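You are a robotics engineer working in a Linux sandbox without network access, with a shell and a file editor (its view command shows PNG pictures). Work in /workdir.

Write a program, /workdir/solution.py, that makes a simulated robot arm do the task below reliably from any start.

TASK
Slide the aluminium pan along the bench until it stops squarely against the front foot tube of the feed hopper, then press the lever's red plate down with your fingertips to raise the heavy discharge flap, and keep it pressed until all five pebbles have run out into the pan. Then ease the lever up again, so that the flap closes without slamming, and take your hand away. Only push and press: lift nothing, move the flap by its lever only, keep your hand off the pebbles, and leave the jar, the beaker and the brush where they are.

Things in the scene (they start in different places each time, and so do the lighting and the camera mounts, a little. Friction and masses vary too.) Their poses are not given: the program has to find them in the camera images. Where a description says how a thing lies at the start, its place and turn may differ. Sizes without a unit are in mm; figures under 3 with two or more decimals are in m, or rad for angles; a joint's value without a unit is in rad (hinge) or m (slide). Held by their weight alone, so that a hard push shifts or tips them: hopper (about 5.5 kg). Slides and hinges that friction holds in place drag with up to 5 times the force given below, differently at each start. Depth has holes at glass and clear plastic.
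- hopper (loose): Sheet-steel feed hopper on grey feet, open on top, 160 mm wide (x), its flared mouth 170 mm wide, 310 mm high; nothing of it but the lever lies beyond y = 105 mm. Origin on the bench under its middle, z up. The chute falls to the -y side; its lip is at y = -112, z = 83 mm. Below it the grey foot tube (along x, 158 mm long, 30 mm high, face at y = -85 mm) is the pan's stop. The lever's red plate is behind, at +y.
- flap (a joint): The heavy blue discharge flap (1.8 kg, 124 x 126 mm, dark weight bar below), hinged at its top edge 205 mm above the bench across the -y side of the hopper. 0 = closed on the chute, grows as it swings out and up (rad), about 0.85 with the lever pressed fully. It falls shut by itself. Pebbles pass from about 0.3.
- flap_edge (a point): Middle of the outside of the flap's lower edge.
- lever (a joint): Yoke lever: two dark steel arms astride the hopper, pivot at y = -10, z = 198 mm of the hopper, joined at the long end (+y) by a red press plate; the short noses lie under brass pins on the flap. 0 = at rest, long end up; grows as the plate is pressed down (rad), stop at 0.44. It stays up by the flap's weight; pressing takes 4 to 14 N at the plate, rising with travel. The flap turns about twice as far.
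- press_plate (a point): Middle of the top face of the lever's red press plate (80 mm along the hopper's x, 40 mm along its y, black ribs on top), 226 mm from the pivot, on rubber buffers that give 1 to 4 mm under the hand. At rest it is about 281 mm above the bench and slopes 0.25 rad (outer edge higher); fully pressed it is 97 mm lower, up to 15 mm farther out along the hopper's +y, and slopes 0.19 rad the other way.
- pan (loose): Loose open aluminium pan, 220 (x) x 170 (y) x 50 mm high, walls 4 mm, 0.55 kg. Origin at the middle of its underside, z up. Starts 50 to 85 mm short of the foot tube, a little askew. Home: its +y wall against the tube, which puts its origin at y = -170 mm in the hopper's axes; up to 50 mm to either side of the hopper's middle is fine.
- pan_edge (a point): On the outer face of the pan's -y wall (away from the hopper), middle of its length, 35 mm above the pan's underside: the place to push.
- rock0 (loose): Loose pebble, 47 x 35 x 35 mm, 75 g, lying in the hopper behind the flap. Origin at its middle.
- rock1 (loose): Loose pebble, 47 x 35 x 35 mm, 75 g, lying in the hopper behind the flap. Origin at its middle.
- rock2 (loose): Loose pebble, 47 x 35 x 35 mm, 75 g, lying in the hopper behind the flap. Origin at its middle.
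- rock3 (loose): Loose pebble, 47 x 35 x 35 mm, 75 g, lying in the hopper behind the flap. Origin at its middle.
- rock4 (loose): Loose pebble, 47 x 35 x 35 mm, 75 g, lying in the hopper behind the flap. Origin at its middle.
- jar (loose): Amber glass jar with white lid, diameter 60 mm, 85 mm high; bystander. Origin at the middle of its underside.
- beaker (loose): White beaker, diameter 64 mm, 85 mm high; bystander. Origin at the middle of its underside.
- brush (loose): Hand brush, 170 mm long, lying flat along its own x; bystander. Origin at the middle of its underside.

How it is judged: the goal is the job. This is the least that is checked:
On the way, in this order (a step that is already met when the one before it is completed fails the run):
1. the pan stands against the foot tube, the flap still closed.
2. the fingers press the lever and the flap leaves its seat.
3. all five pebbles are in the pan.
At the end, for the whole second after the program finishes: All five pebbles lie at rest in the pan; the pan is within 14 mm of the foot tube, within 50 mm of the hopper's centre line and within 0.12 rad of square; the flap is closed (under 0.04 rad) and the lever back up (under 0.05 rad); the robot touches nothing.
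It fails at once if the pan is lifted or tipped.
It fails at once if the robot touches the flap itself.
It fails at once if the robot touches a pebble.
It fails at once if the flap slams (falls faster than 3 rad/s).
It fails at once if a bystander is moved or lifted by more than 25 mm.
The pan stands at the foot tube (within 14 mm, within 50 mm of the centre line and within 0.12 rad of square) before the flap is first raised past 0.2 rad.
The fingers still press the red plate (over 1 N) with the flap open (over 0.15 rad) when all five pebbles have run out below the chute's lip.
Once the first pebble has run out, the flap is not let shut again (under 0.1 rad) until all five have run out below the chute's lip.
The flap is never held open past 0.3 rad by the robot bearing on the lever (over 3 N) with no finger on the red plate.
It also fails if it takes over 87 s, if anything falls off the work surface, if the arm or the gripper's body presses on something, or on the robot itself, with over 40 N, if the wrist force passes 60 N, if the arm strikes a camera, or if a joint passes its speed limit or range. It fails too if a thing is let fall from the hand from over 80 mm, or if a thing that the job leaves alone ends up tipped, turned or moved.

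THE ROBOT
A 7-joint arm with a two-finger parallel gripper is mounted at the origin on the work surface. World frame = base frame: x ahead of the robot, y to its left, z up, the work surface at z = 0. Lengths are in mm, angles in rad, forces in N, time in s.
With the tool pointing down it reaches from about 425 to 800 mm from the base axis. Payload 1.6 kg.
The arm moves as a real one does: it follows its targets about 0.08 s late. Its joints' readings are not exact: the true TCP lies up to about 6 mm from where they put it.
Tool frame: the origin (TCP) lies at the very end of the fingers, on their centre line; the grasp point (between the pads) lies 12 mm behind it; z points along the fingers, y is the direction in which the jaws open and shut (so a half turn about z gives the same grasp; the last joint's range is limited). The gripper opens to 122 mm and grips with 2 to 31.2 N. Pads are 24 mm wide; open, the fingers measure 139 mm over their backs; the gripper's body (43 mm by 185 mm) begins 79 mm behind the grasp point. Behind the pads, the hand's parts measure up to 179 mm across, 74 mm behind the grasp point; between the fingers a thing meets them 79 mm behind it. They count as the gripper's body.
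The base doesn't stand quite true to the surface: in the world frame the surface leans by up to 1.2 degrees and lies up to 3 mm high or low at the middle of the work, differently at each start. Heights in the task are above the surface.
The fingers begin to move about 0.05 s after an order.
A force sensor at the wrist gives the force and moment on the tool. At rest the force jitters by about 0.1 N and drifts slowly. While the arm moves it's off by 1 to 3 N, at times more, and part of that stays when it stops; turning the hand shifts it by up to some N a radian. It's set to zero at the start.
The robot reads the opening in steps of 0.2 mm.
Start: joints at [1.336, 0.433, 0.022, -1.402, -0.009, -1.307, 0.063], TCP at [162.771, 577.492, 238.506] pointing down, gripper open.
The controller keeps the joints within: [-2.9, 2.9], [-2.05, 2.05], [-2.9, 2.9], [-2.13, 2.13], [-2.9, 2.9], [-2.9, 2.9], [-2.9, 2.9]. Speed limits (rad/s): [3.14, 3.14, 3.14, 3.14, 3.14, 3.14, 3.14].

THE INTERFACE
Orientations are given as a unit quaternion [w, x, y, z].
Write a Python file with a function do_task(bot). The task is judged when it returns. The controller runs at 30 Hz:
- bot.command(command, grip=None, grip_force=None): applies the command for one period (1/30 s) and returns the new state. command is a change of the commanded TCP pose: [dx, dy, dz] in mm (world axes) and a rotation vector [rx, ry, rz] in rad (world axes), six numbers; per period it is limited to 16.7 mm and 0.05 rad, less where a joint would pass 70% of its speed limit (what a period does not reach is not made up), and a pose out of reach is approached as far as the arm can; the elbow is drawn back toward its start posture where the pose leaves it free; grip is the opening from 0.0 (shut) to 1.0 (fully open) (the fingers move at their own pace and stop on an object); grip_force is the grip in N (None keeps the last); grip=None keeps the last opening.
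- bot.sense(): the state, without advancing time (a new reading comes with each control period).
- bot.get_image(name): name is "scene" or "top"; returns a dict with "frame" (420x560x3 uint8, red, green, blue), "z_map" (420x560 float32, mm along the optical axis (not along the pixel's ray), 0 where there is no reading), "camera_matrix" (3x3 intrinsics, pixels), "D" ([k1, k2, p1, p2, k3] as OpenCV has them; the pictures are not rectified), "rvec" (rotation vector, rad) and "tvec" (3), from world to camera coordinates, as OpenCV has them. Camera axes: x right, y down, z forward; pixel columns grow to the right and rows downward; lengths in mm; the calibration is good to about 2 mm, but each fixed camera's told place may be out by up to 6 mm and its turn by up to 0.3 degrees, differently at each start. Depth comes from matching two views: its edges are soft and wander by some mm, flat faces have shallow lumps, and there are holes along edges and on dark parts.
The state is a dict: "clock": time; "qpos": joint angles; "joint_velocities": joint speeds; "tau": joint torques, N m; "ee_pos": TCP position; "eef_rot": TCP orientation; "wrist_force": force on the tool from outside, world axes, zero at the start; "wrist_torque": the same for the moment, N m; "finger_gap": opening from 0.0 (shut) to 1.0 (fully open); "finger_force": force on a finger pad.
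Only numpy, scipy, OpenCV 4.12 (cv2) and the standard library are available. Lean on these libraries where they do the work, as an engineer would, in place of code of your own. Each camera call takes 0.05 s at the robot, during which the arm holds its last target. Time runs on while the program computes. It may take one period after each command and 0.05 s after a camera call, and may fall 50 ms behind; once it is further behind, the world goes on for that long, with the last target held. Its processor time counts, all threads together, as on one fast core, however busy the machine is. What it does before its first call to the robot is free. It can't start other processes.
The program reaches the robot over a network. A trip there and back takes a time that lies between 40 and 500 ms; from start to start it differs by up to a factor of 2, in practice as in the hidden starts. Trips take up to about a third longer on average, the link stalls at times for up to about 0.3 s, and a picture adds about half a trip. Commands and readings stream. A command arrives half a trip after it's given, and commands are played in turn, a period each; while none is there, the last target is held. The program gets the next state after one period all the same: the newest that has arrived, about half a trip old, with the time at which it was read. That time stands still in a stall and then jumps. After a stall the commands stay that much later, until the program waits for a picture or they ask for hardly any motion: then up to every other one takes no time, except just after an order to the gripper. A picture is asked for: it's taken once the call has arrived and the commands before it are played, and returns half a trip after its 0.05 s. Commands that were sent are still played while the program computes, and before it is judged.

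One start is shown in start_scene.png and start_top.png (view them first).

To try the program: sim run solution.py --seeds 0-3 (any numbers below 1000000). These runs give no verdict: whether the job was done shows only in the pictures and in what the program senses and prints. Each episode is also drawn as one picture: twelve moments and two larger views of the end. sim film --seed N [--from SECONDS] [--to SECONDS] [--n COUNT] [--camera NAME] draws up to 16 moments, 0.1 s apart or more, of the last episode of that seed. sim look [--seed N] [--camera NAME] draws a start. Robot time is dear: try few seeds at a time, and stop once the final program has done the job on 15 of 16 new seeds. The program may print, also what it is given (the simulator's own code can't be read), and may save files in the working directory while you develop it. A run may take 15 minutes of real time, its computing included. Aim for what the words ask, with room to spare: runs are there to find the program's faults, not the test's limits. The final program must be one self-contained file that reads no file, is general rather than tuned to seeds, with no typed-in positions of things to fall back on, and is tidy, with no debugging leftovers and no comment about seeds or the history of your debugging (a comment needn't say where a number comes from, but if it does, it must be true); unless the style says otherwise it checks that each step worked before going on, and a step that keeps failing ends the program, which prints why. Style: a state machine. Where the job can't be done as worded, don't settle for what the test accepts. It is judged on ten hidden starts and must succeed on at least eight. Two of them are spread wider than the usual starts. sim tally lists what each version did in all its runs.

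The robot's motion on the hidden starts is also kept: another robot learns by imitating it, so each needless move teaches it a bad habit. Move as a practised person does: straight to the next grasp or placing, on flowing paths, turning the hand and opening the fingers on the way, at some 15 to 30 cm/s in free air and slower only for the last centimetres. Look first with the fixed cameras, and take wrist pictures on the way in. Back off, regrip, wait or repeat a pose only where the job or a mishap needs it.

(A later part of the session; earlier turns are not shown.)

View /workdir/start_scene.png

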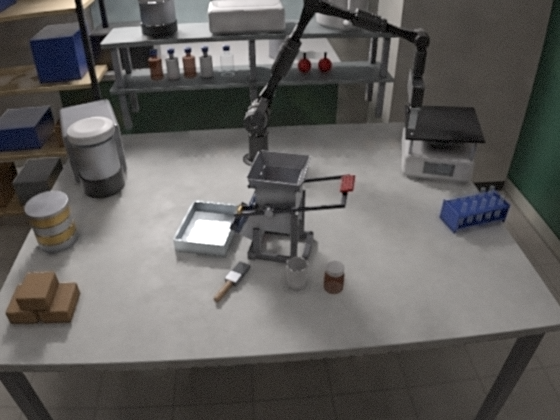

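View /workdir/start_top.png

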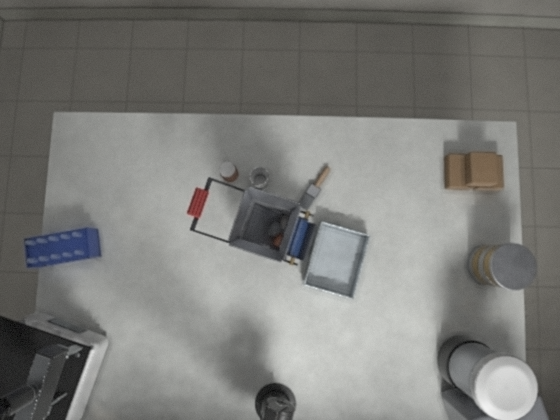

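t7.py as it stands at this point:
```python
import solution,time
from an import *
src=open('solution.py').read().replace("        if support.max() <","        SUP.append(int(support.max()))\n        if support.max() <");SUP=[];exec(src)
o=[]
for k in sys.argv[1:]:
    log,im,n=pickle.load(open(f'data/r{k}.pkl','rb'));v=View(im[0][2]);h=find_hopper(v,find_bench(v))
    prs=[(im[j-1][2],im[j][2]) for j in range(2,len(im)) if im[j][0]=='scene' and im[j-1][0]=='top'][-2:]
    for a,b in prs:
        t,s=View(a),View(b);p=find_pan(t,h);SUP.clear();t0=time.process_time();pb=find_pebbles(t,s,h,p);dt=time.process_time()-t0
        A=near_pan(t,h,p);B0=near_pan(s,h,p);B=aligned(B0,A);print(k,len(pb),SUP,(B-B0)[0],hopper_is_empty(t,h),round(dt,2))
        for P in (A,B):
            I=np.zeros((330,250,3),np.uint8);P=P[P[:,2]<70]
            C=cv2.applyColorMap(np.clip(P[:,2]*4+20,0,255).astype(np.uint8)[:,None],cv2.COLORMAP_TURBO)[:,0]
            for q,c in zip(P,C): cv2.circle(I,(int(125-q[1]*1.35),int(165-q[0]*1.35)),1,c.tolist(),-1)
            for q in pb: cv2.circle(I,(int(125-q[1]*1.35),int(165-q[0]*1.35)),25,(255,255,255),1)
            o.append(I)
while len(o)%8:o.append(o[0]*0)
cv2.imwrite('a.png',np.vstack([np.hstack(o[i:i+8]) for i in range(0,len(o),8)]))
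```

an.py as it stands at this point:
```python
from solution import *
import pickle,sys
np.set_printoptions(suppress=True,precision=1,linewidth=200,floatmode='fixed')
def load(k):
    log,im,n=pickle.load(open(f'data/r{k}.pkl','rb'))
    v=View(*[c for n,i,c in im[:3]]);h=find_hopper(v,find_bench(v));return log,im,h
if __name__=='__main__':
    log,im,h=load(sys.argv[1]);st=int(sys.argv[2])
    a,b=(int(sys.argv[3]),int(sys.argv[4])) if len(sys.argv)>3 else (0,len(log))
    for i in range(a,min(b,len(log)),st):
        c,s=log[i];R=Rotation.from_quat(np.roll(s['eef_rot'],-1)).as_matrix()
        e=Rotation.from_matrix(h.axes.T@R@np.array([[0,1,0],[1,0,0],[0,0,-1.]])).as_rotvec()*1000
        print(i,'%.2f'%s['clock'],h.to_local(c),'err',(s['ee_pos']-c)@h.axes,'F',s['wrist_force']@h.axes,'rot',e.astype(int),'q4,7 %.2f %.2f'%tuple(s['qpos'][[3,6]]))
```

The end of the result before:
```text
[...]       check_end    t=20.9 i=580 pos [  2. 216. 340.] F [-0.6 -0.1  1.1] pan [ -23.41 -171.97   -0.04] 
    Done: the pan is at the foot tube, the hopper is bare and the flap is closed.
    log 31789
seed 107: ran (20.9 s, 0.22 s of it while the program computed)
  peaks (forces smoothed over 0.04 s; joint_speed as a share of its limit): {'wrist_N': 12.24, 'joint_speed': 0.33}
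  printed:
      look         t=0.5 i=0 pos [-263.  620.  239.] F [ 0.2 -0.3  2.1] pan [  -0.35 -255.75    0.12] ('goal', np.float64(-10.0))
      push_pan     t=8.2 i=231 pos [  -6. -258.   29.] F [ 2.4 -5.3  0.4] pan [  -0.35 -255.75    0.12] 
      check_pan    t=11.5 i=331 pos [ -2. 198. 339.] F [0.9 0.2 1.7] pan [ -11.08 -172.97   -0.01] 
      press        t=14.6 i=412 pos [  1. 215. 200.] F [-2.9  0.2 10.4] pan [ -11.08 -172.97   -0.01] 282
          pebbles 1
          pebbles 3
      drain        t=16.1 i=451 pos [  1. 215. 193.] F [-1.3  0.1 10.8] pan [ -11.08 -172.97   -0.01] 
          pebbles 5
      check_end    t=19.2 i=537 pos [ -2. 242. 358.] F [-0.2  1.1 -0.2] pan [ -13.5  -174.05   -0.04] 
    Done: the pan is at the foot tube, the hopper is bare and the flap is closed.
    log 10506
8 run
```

```bash
cd /workdir; K=$(awk '/ log /{print $2}' o1.txt); python3 t7.py $K; cp a.png b.png
cat > t9.py <<'E'
exec(open('t4.py').read().split('rows=[]')[0])
o=[]
for k in sys.argv[1:]:
    log,im,h=load(k)
    T=[c for n,i,c in im if n=='top'];S=[c for n,i,c in im if n=='scene']
    a,b=ortho(View(T[0]),h,20),ortho(View(T[-1]),h,20)
    r=np.hstack([b[:,:290],np.clip(128+2*(b.astype(int)-a),0,255).astype(np.uint8)[:,:180],crop(View(S[0]),h,[0,-130,100],125,4)])
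    cv2.putText(r,k,(5,20),0,.7,(0,255,255),2);o.append(r)
cv2.imwrite('a.png',np.vstack([np.hstack(o[i:i+2]) for i in range(0,len(o),2)]))
E
python3 t9.py $K
```

View /workdir/a.png

View /workdir/b.png

```text
2057 4 [96, 71, 22, 13, 10] [ -5.1 -16.8 -11.6] True 0.03
2057 4 [90, 67, 52, 33, 3] [ -5.5 -15.2 -12.9] True 0.03
18354 4 [100, 35, 32, 26, 10] [-4.7 -2.5 -2.0] True 0.03
18354 5 [93, 80, 75, 62, 51, 1] [-5.2 -4.4 -3.2] True 0.03
10561 5 [65, 61, 45, 35, 20, 1] [6.2 5.2 1.8] True 0.03
10561 5 [96, 61, 58, 53, 42, -5] [ 9.0  4.5 -0.7] True 0.03
17337 4 [94, 58, 32, 12, 9] [-1.1 14.4  2.5] True 0.03
17337 5 [80, 77, 51, 39, 31, 4] [-0.8 10.5  1.2] True 0.03
5828 5 [95, 92, 51, 43, 13, 2] [-5.9 -2.5  0.5] True 0.03
5828 5 [97, 89, 54, 46, 36, 1] [-5.9 -1.9  1.8] True 0.03
23444 4 [84, 69, 65, 53, -5] [13.3  7.6 -5.7] True 0.03
23444 4 [73, 70, 60, 52, 0] [13.5  6.9 -5.8] True 0.03
31789 4 [92, 92, 56, 21, 10] [-7.3 -2.7 -2.5] True 0.03
31789 5 [95, 89, 70, 62, 27, -4] [-8.0 -3.7 -4.0] True 0.03
10506 3 [93, 24, 20, 10] [-0.8 -4.0  0.8] True 0.03
10506 5 [91, 63, 57, 31, 16, 7] [-0.1 -5.1  0.0] True 0.03
```

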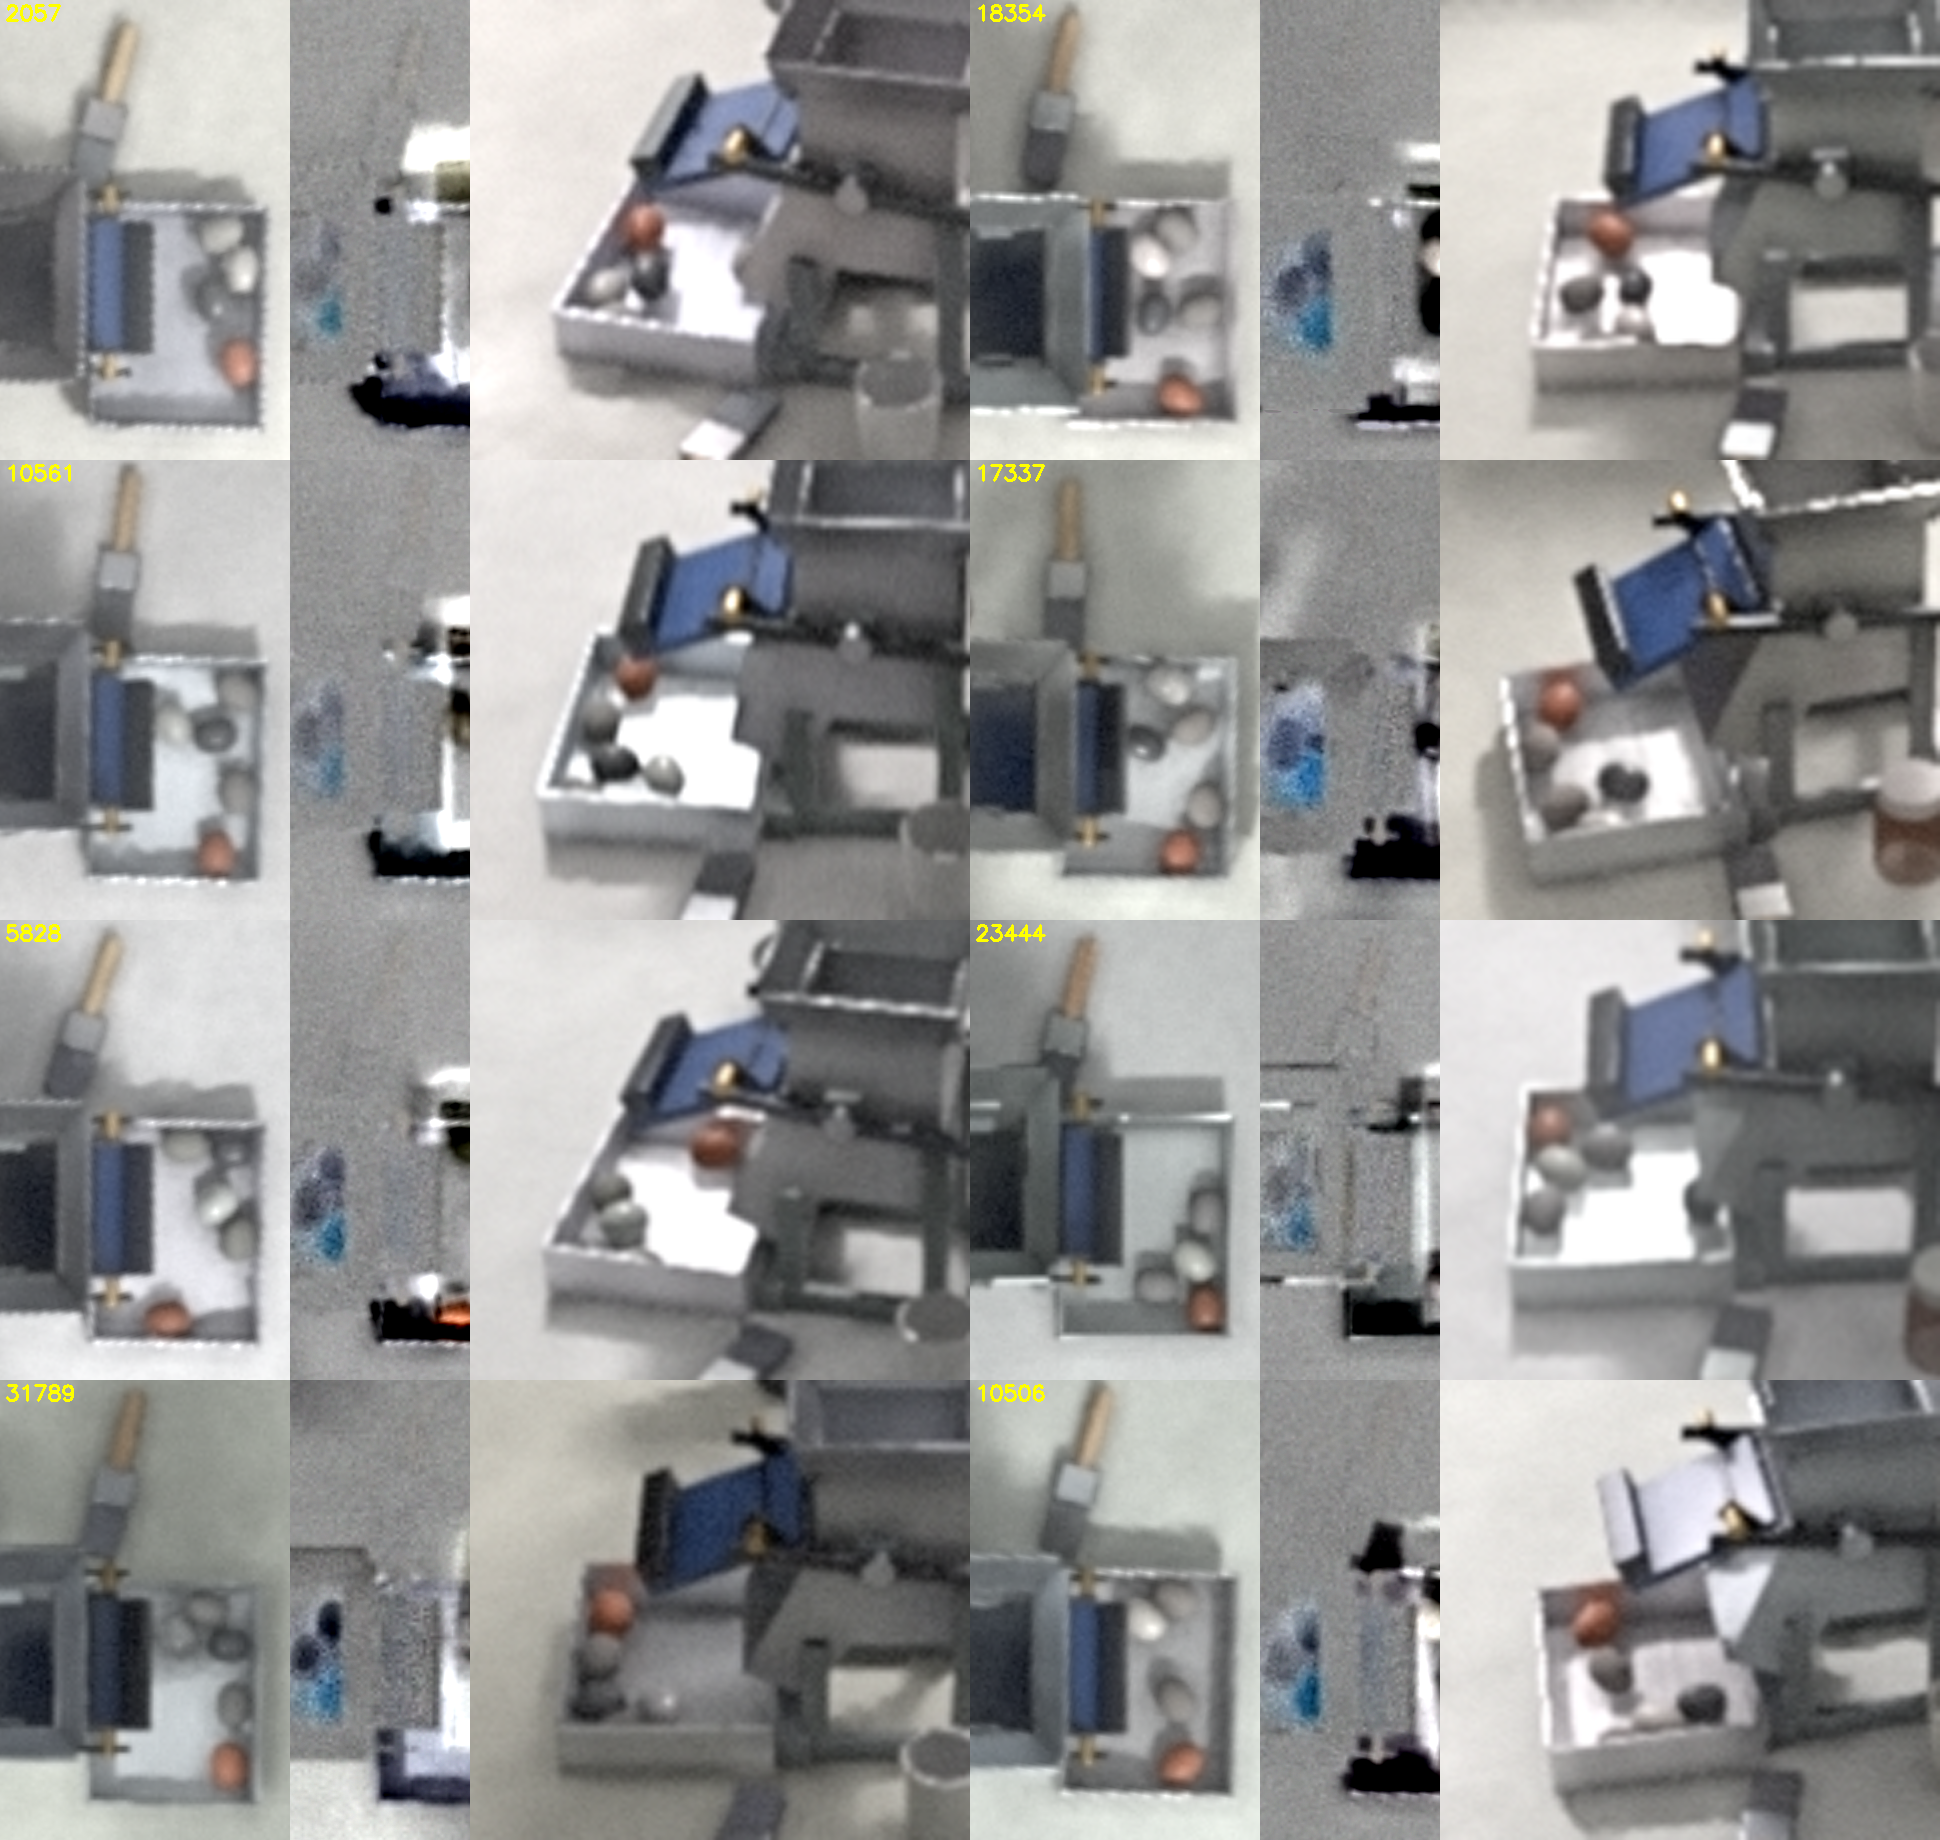

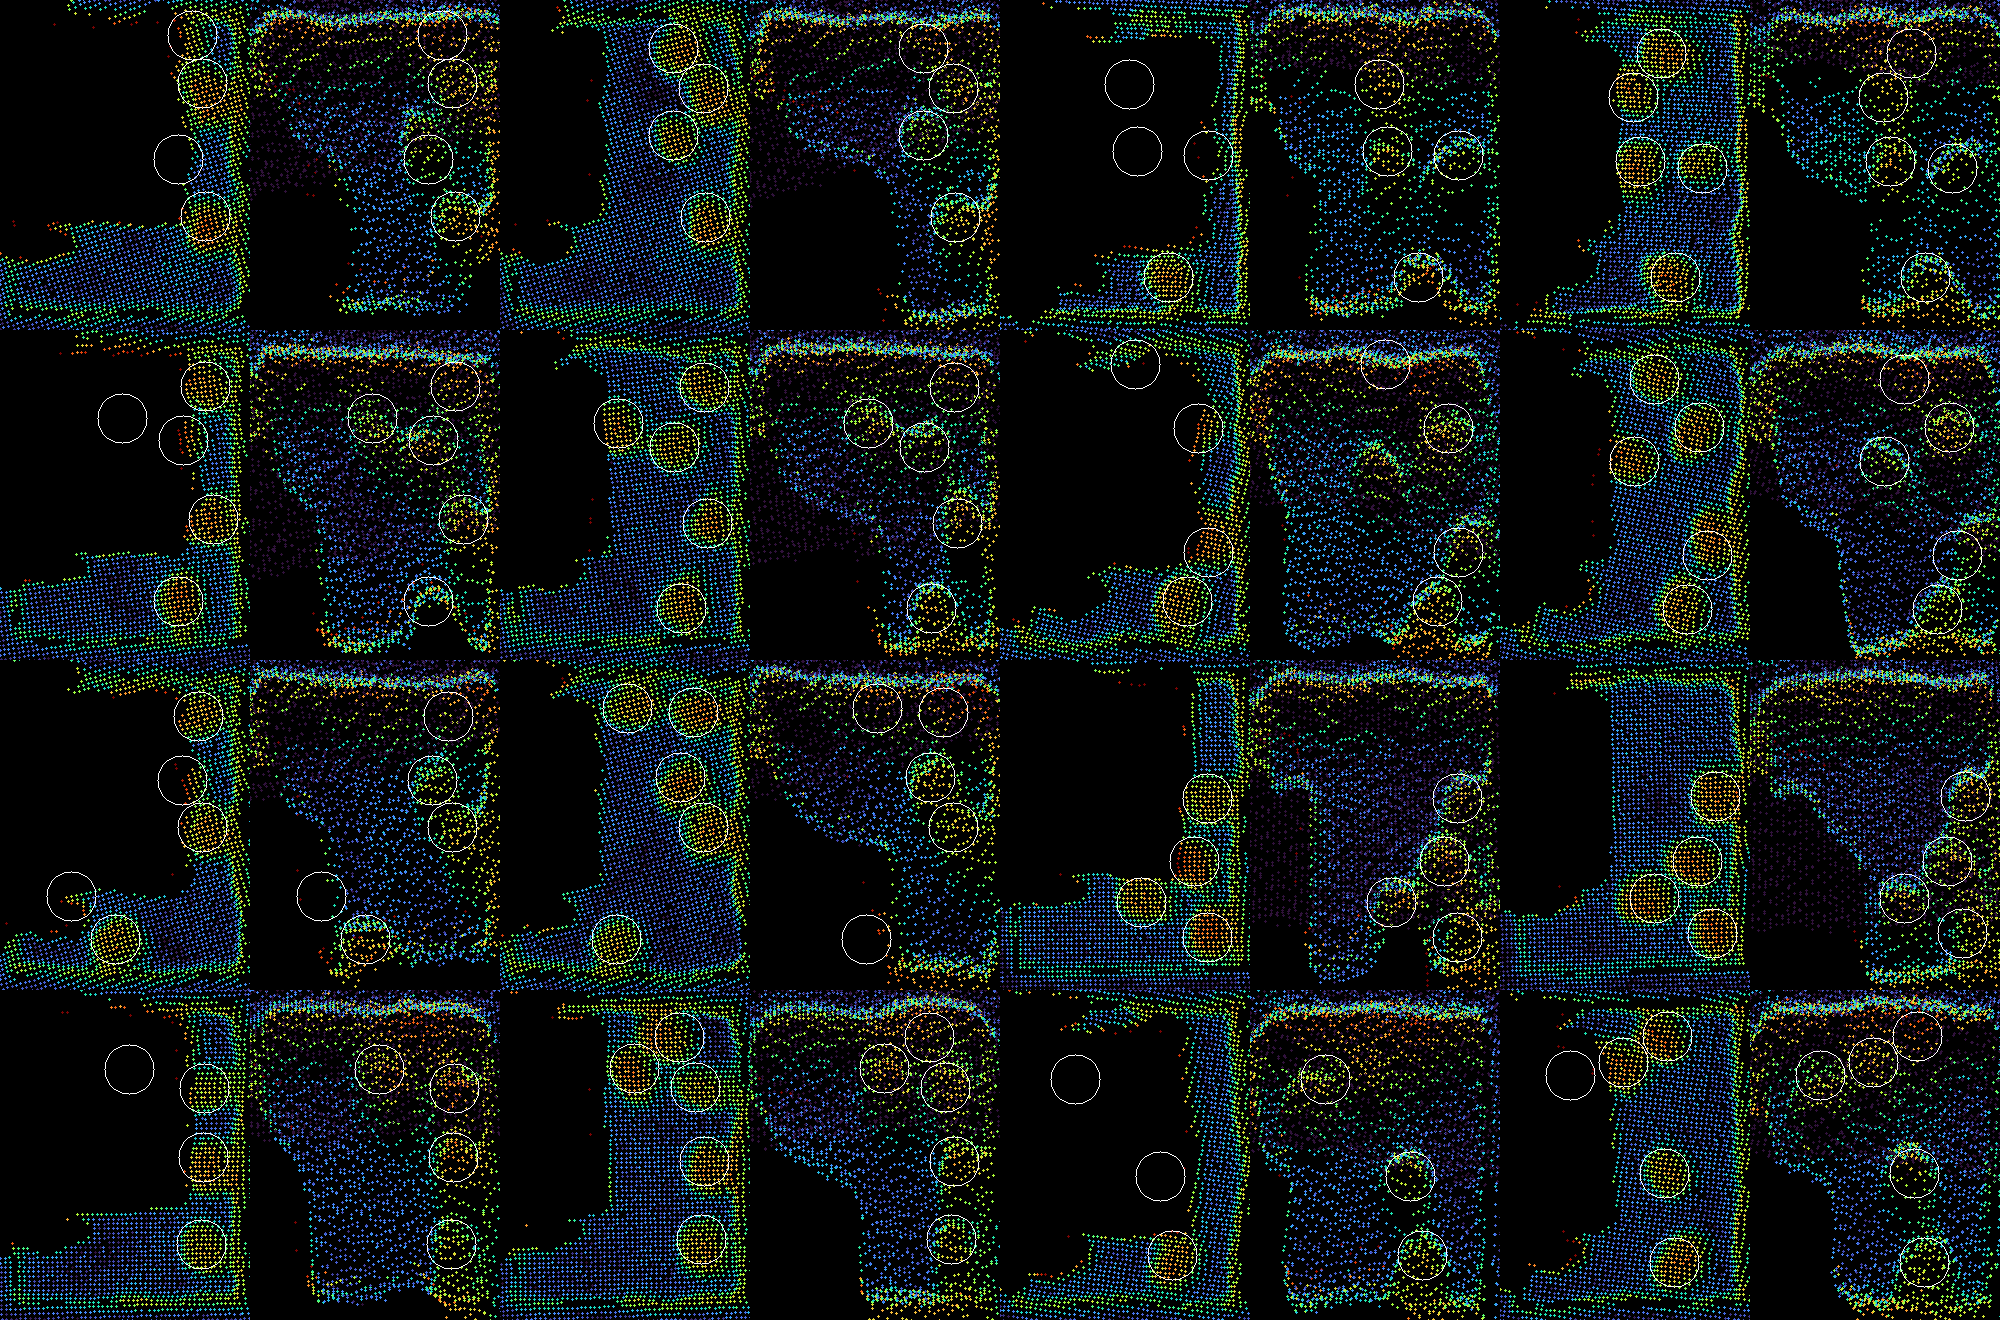

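```bash
cd /workdir; sim film --seed 100 --from 15.5 --to 17.0 --n 16 --camera scene; sim film --seed 100 --from 15.5 --to 17.0 --n 16 --camera top; sim film --help; python3 -c "
import cv2,glob
for f in sorted(glob.glob('pics/*'))[-40:]: print(f,cv2.imread(f).shape)" | tail -14
```

```text
picture: /workdir/pics/part_0_100.png
picture: /workdir/pics/part_1_100.png
usage: sim film [-h] [--seed SEED] [--from START] [--to STOP] [--n N]
                [--camera CAMERA]

options:
  -h, --help       show this help message and exit
  --seed SEED
  --from START
  --to STOP
  --n N
  --camera CAMERA
pics/film_20_6.png (1125, 1200, 3)
pics/film_20_8.png (1125, 1200, 3)
pics/film_21_7.png (1125, 1200, 3)
pics/film_29_100.png (1125, 1200, 3)
pics/film_29_101.png (1125, 1200, 3)
pics/film_29_102.png (1125, 1200, 3)
pics/film_29_103.png (1125, 1200, 3)
pics/film_29_104.png (1125, 1200, 3)
pics/film_29_105.png (1125, 1200, 3)
pics/film_29_106.png (1125, 1200, 3)
pics/film_29_107.png (1125, 1200, 3)
pics/look_1.png (420, 560, 3)
pics/part_0_100.png (900, 1200, 3)
pics/part_1_100.png (900, 1200, 3)
```

```bash
cd /workdir; cat > t10.py <<'E'
exec(open('t4.py').read().split('rows=[]')[0])
log,im,h=load(sys.argv[1])
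T=[c for n,i,c in im if n=='top'];S=[c for n,i,c in im if n=='scene']
r=np.hstack([crop(View(*S),h,[0,-150,60],110,5),crop(View(T[-1]),h,[0,-130,60],110,5),crop(View(T[-2]),h,[0,-130,60],110,5)])
f=cv2.imread('pics/part_0_100.png');c=[cv2.resize(f[y*225+90:y*225+150,x*300+70:x*300+150],None,fx=5,fy=5,interpolation=2) for y in range(4) for x in range(4)]
g=np.vstack([np.hstack(c[i:i+4]) for i in range(0,16,4)])
cv2.imwrite('a.png',np.vstack([r[:,:1600],g]))
E
python3 t10.py 2057
```

View /workdir/a.png

View /workdir/pics/film_29_100.png

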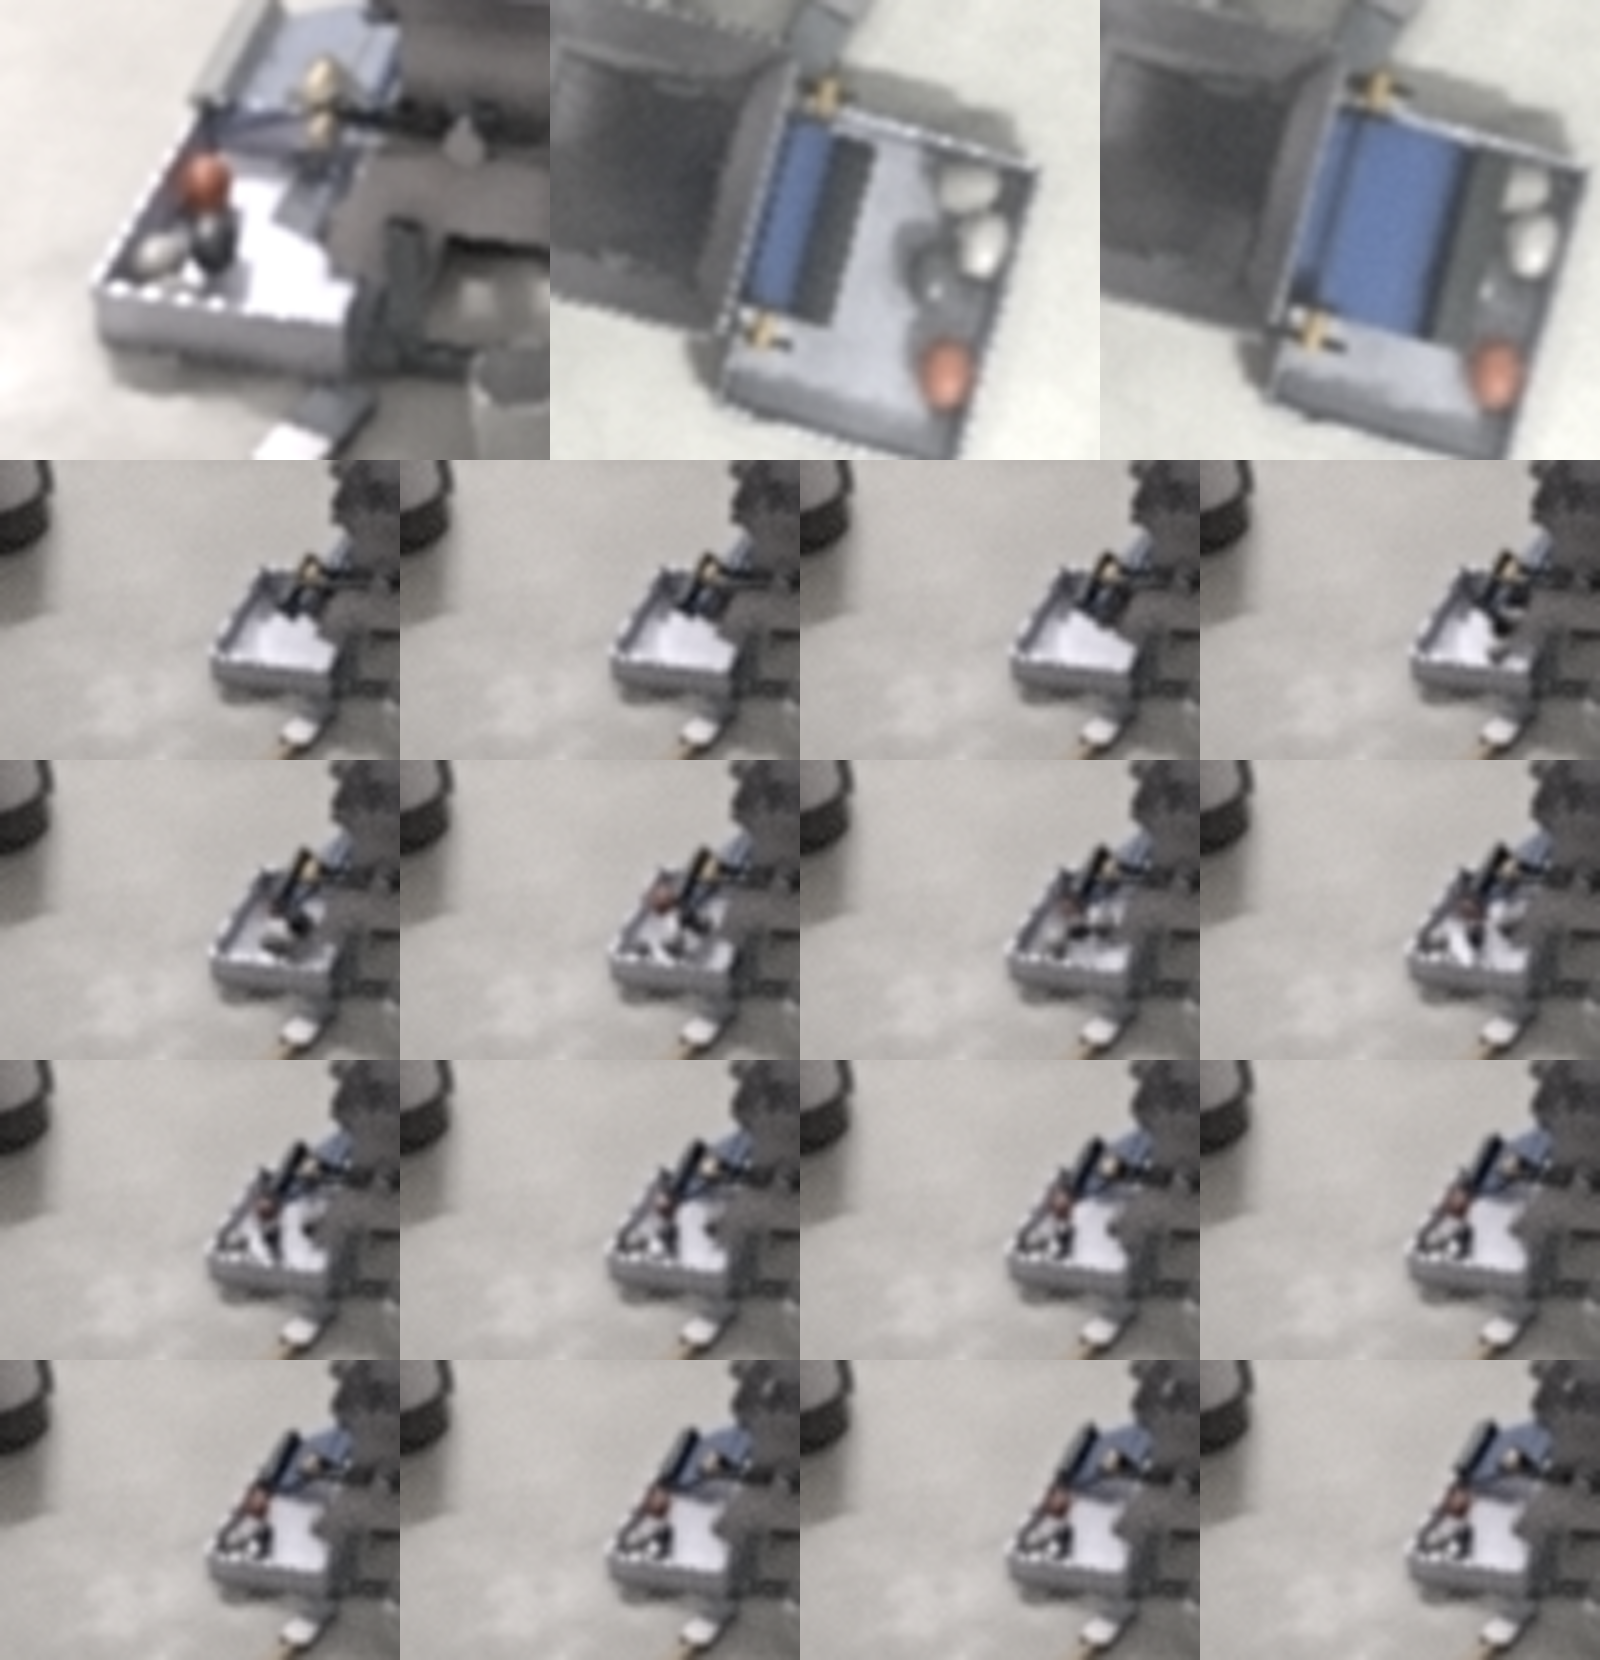

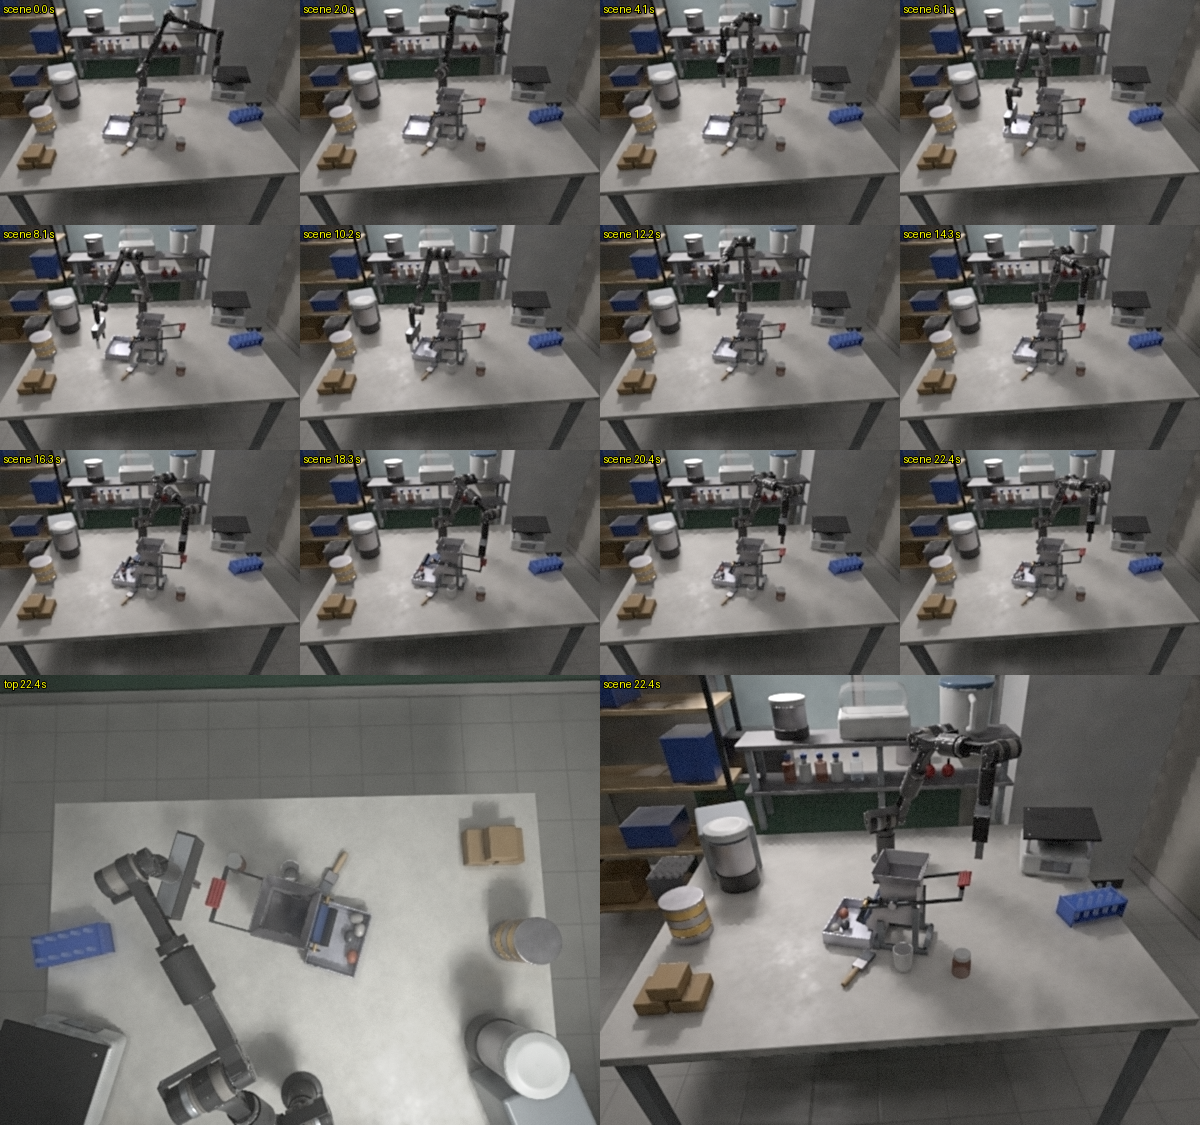

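```bash
cd /workdir; cat > t11.py <<'E'
from an import *
np.set_printoptions(precision=2)
def ortho(v,f,z,xs,ys):
    Y,X=np.meshgrid(np.arange(*ys,1.),np.arange(*xs,1.))
    return np.minimum(v.sample(v.rgb[...,1],f.to_world(np.dstack([X,Y,X*0+z]))),170)
for k in sys.argv[1:]:
    log,im,h=load(k);T=[c for n,i,c in im if n=='top'];a,b=View(*T[:3]),View(T[-1]);r=[]
    for z,xs,ys in((270,(-100,100),(60,215)),(15,(165,290),(-150,-50))):
        r.append(cv2.findTransformECC(ortho(a,h,z,xs,ys),ortho(b,h,z,xs,ys),np.eye(2,3,dtype=np.float32),cv2.MOTION_TRANSLATION)[1][::-1,2])
    P=np.array([h.to_local(s['ee_pos']) for c,s in log]);F=np.array([s['wrist_force']@h.axes for c,s in log]);t=np.array([s['clock'] for c,s in log])
    low=P[:,2]<55;lev=(P[3:,1]>190)&(abs(P[3:,0])<30)&(P[3:,2]<282)&(t[3:]-t[:-3]>.05)
    print(k,'hopper',r[0],'brush',r[1],'push Fy %.1f Fz %.1f'%(F[low,1].min(),F[low,2].min()),'zmin %.0f'%P[:,2].min(),'up speed %.0f'%((P[3:,2]-P[:-3,2])[lev]/(t[3:]-t[:-3])[lev]).max())
E
K=$(awk '/ log /{print $2}' o1.txt); python3 t11.py $K
cat > t12.py <<'E'
from an import *
import glob,itertools
D=[]
for f in glob.glob('data/r*.pkl'):
    log,im,h=load(f[6:-4]);prs=[(View(im[j-1][2]),View(im[j][2])) for j in range(2,len(im)) if im[j][0]=='scene']
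    p=find_pan(prs[-1][0],h);truth=np.array(find_pebbles(*prs[-1],h,p)[:5])
    for t,s in prs[:-1][:2]:
        A=near_pan(t,h,p);D.append((truth,A,aligned(near_pan(s,h,p),A)))
for zc,zf,rf,th in itertools.product((20,23),(10,14),(7,10),(12,16)):
    N=[];fp=0
    for truth,A,B in D:
        P=np.vstack([A,B]);P=P[(abs(P[:,:2])<PAN_HALF-13).all(1)&(P[:,2]<55)]
        c,fl=P[P[:,2]>zc,:2],cKDTree(P[P[:,2]<zf,:2]);pb=[]
        while len(c):
            s=cKDTree(c).query_ball_point(c,14,return_length=True)-2*fl.query_ball_point(c,rf,return_length=True)
            if s.max()<th:break
            pb.append(c[s.argmax()]);c=c[np.linalg.norm(c-pb[-1],axis=1)>28]
        d,i=cKDTree(truth).query(pb);N.append(len(pb));fp+=len(pb)-len(set(i[d<28]))
    print(zc,zf,rf,th,np.bincount(N,minlength=8),'fp',fp)
E
python3 t12.py
```

```text
2057 hopper [ 0.01 -0.02] brush [-0.55  0.17] push Fy -9.5 Fz -2.2 zmin 27 up speed 69
18354 hopper [ 0.01 -0.29] brush [-0.51  0.48] push Fy -8.1 Fz -2.0 zmin 28 up speed 72
10561 hopper [-0.03 -0.04] brush [ 0.03 -0.00] push Fy -8.8 Fz -2.6 zmin 25 up speed 86
17337 hopper [-0.04 -0.21] brush [-0.31 -0.41] push Fy -6.4 Fz -2.3 zmin 23 up speed 73
5828 hopper [-0.06 -0.01] brush [-0.86  0.49] push Fy -8.4 Fz -2.4 zmin 27 up speed 65
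23444 hopper [ 0.01 -0.28] brush [0.11 0.02] push Fy -8.6 Fz -3.4 zmin 24 up speed 94
31789 hopper [0.19 0.06] brush [-0.07  0.07] push Fy -9.6 Fz -3.3 zmin 23 up speed 67
10506 hopper [ 0.01 -0.04] brush [0.00 0.03] push Fy -7.9 Fz -1.1 zmin 29 up speed 68
20 10 7 12 [ 0  0  0  0  5 12  6  0  1] fp 16
20 10 7 16 [ 0  0  0  0  8 15  1  0] fp 8
20 10 10 12 [ 0  0  0  4 11  7  1  1] fp 9
20 10 10 16 [ 0  1  0  5 12  6  0  0] fp 4
20 14 7 12 [ 0  0  0  0  5 13  5  0  1] fp 15
20 14 7 16 [ 0  0  0  0  9 15  0  0] fp 6
20 14 10 12 [ 0  0  0  5 10  8  1  0] fp 6
20 14 10 16 [ 0  1  0  6 11  6  0  0] fp 4
23 10 7 12 [ 0  0  0  0  5 15  4  0] fp 11
23 10 7 16 [ 0  0  0  0 13 10  1  0] fp 5
23 10 10 12 [ 0  1  0  3 13  6  1  0] fp 6
23 10 10 16 [ 0  1  0  7 12  4  0  0] fp 2
23 14 7 12 [ 0  0  0  0  6 15  3  0] fp 9
23 14 7 16 [ 0  0  0  0 14 10  0  0] fp 3
23 14 10 12 [ 0  1  0  5 12  6  0  0] fp 3
23 14 10 16 [ 0  1  0  7 13  3  0  0] fp 1
```

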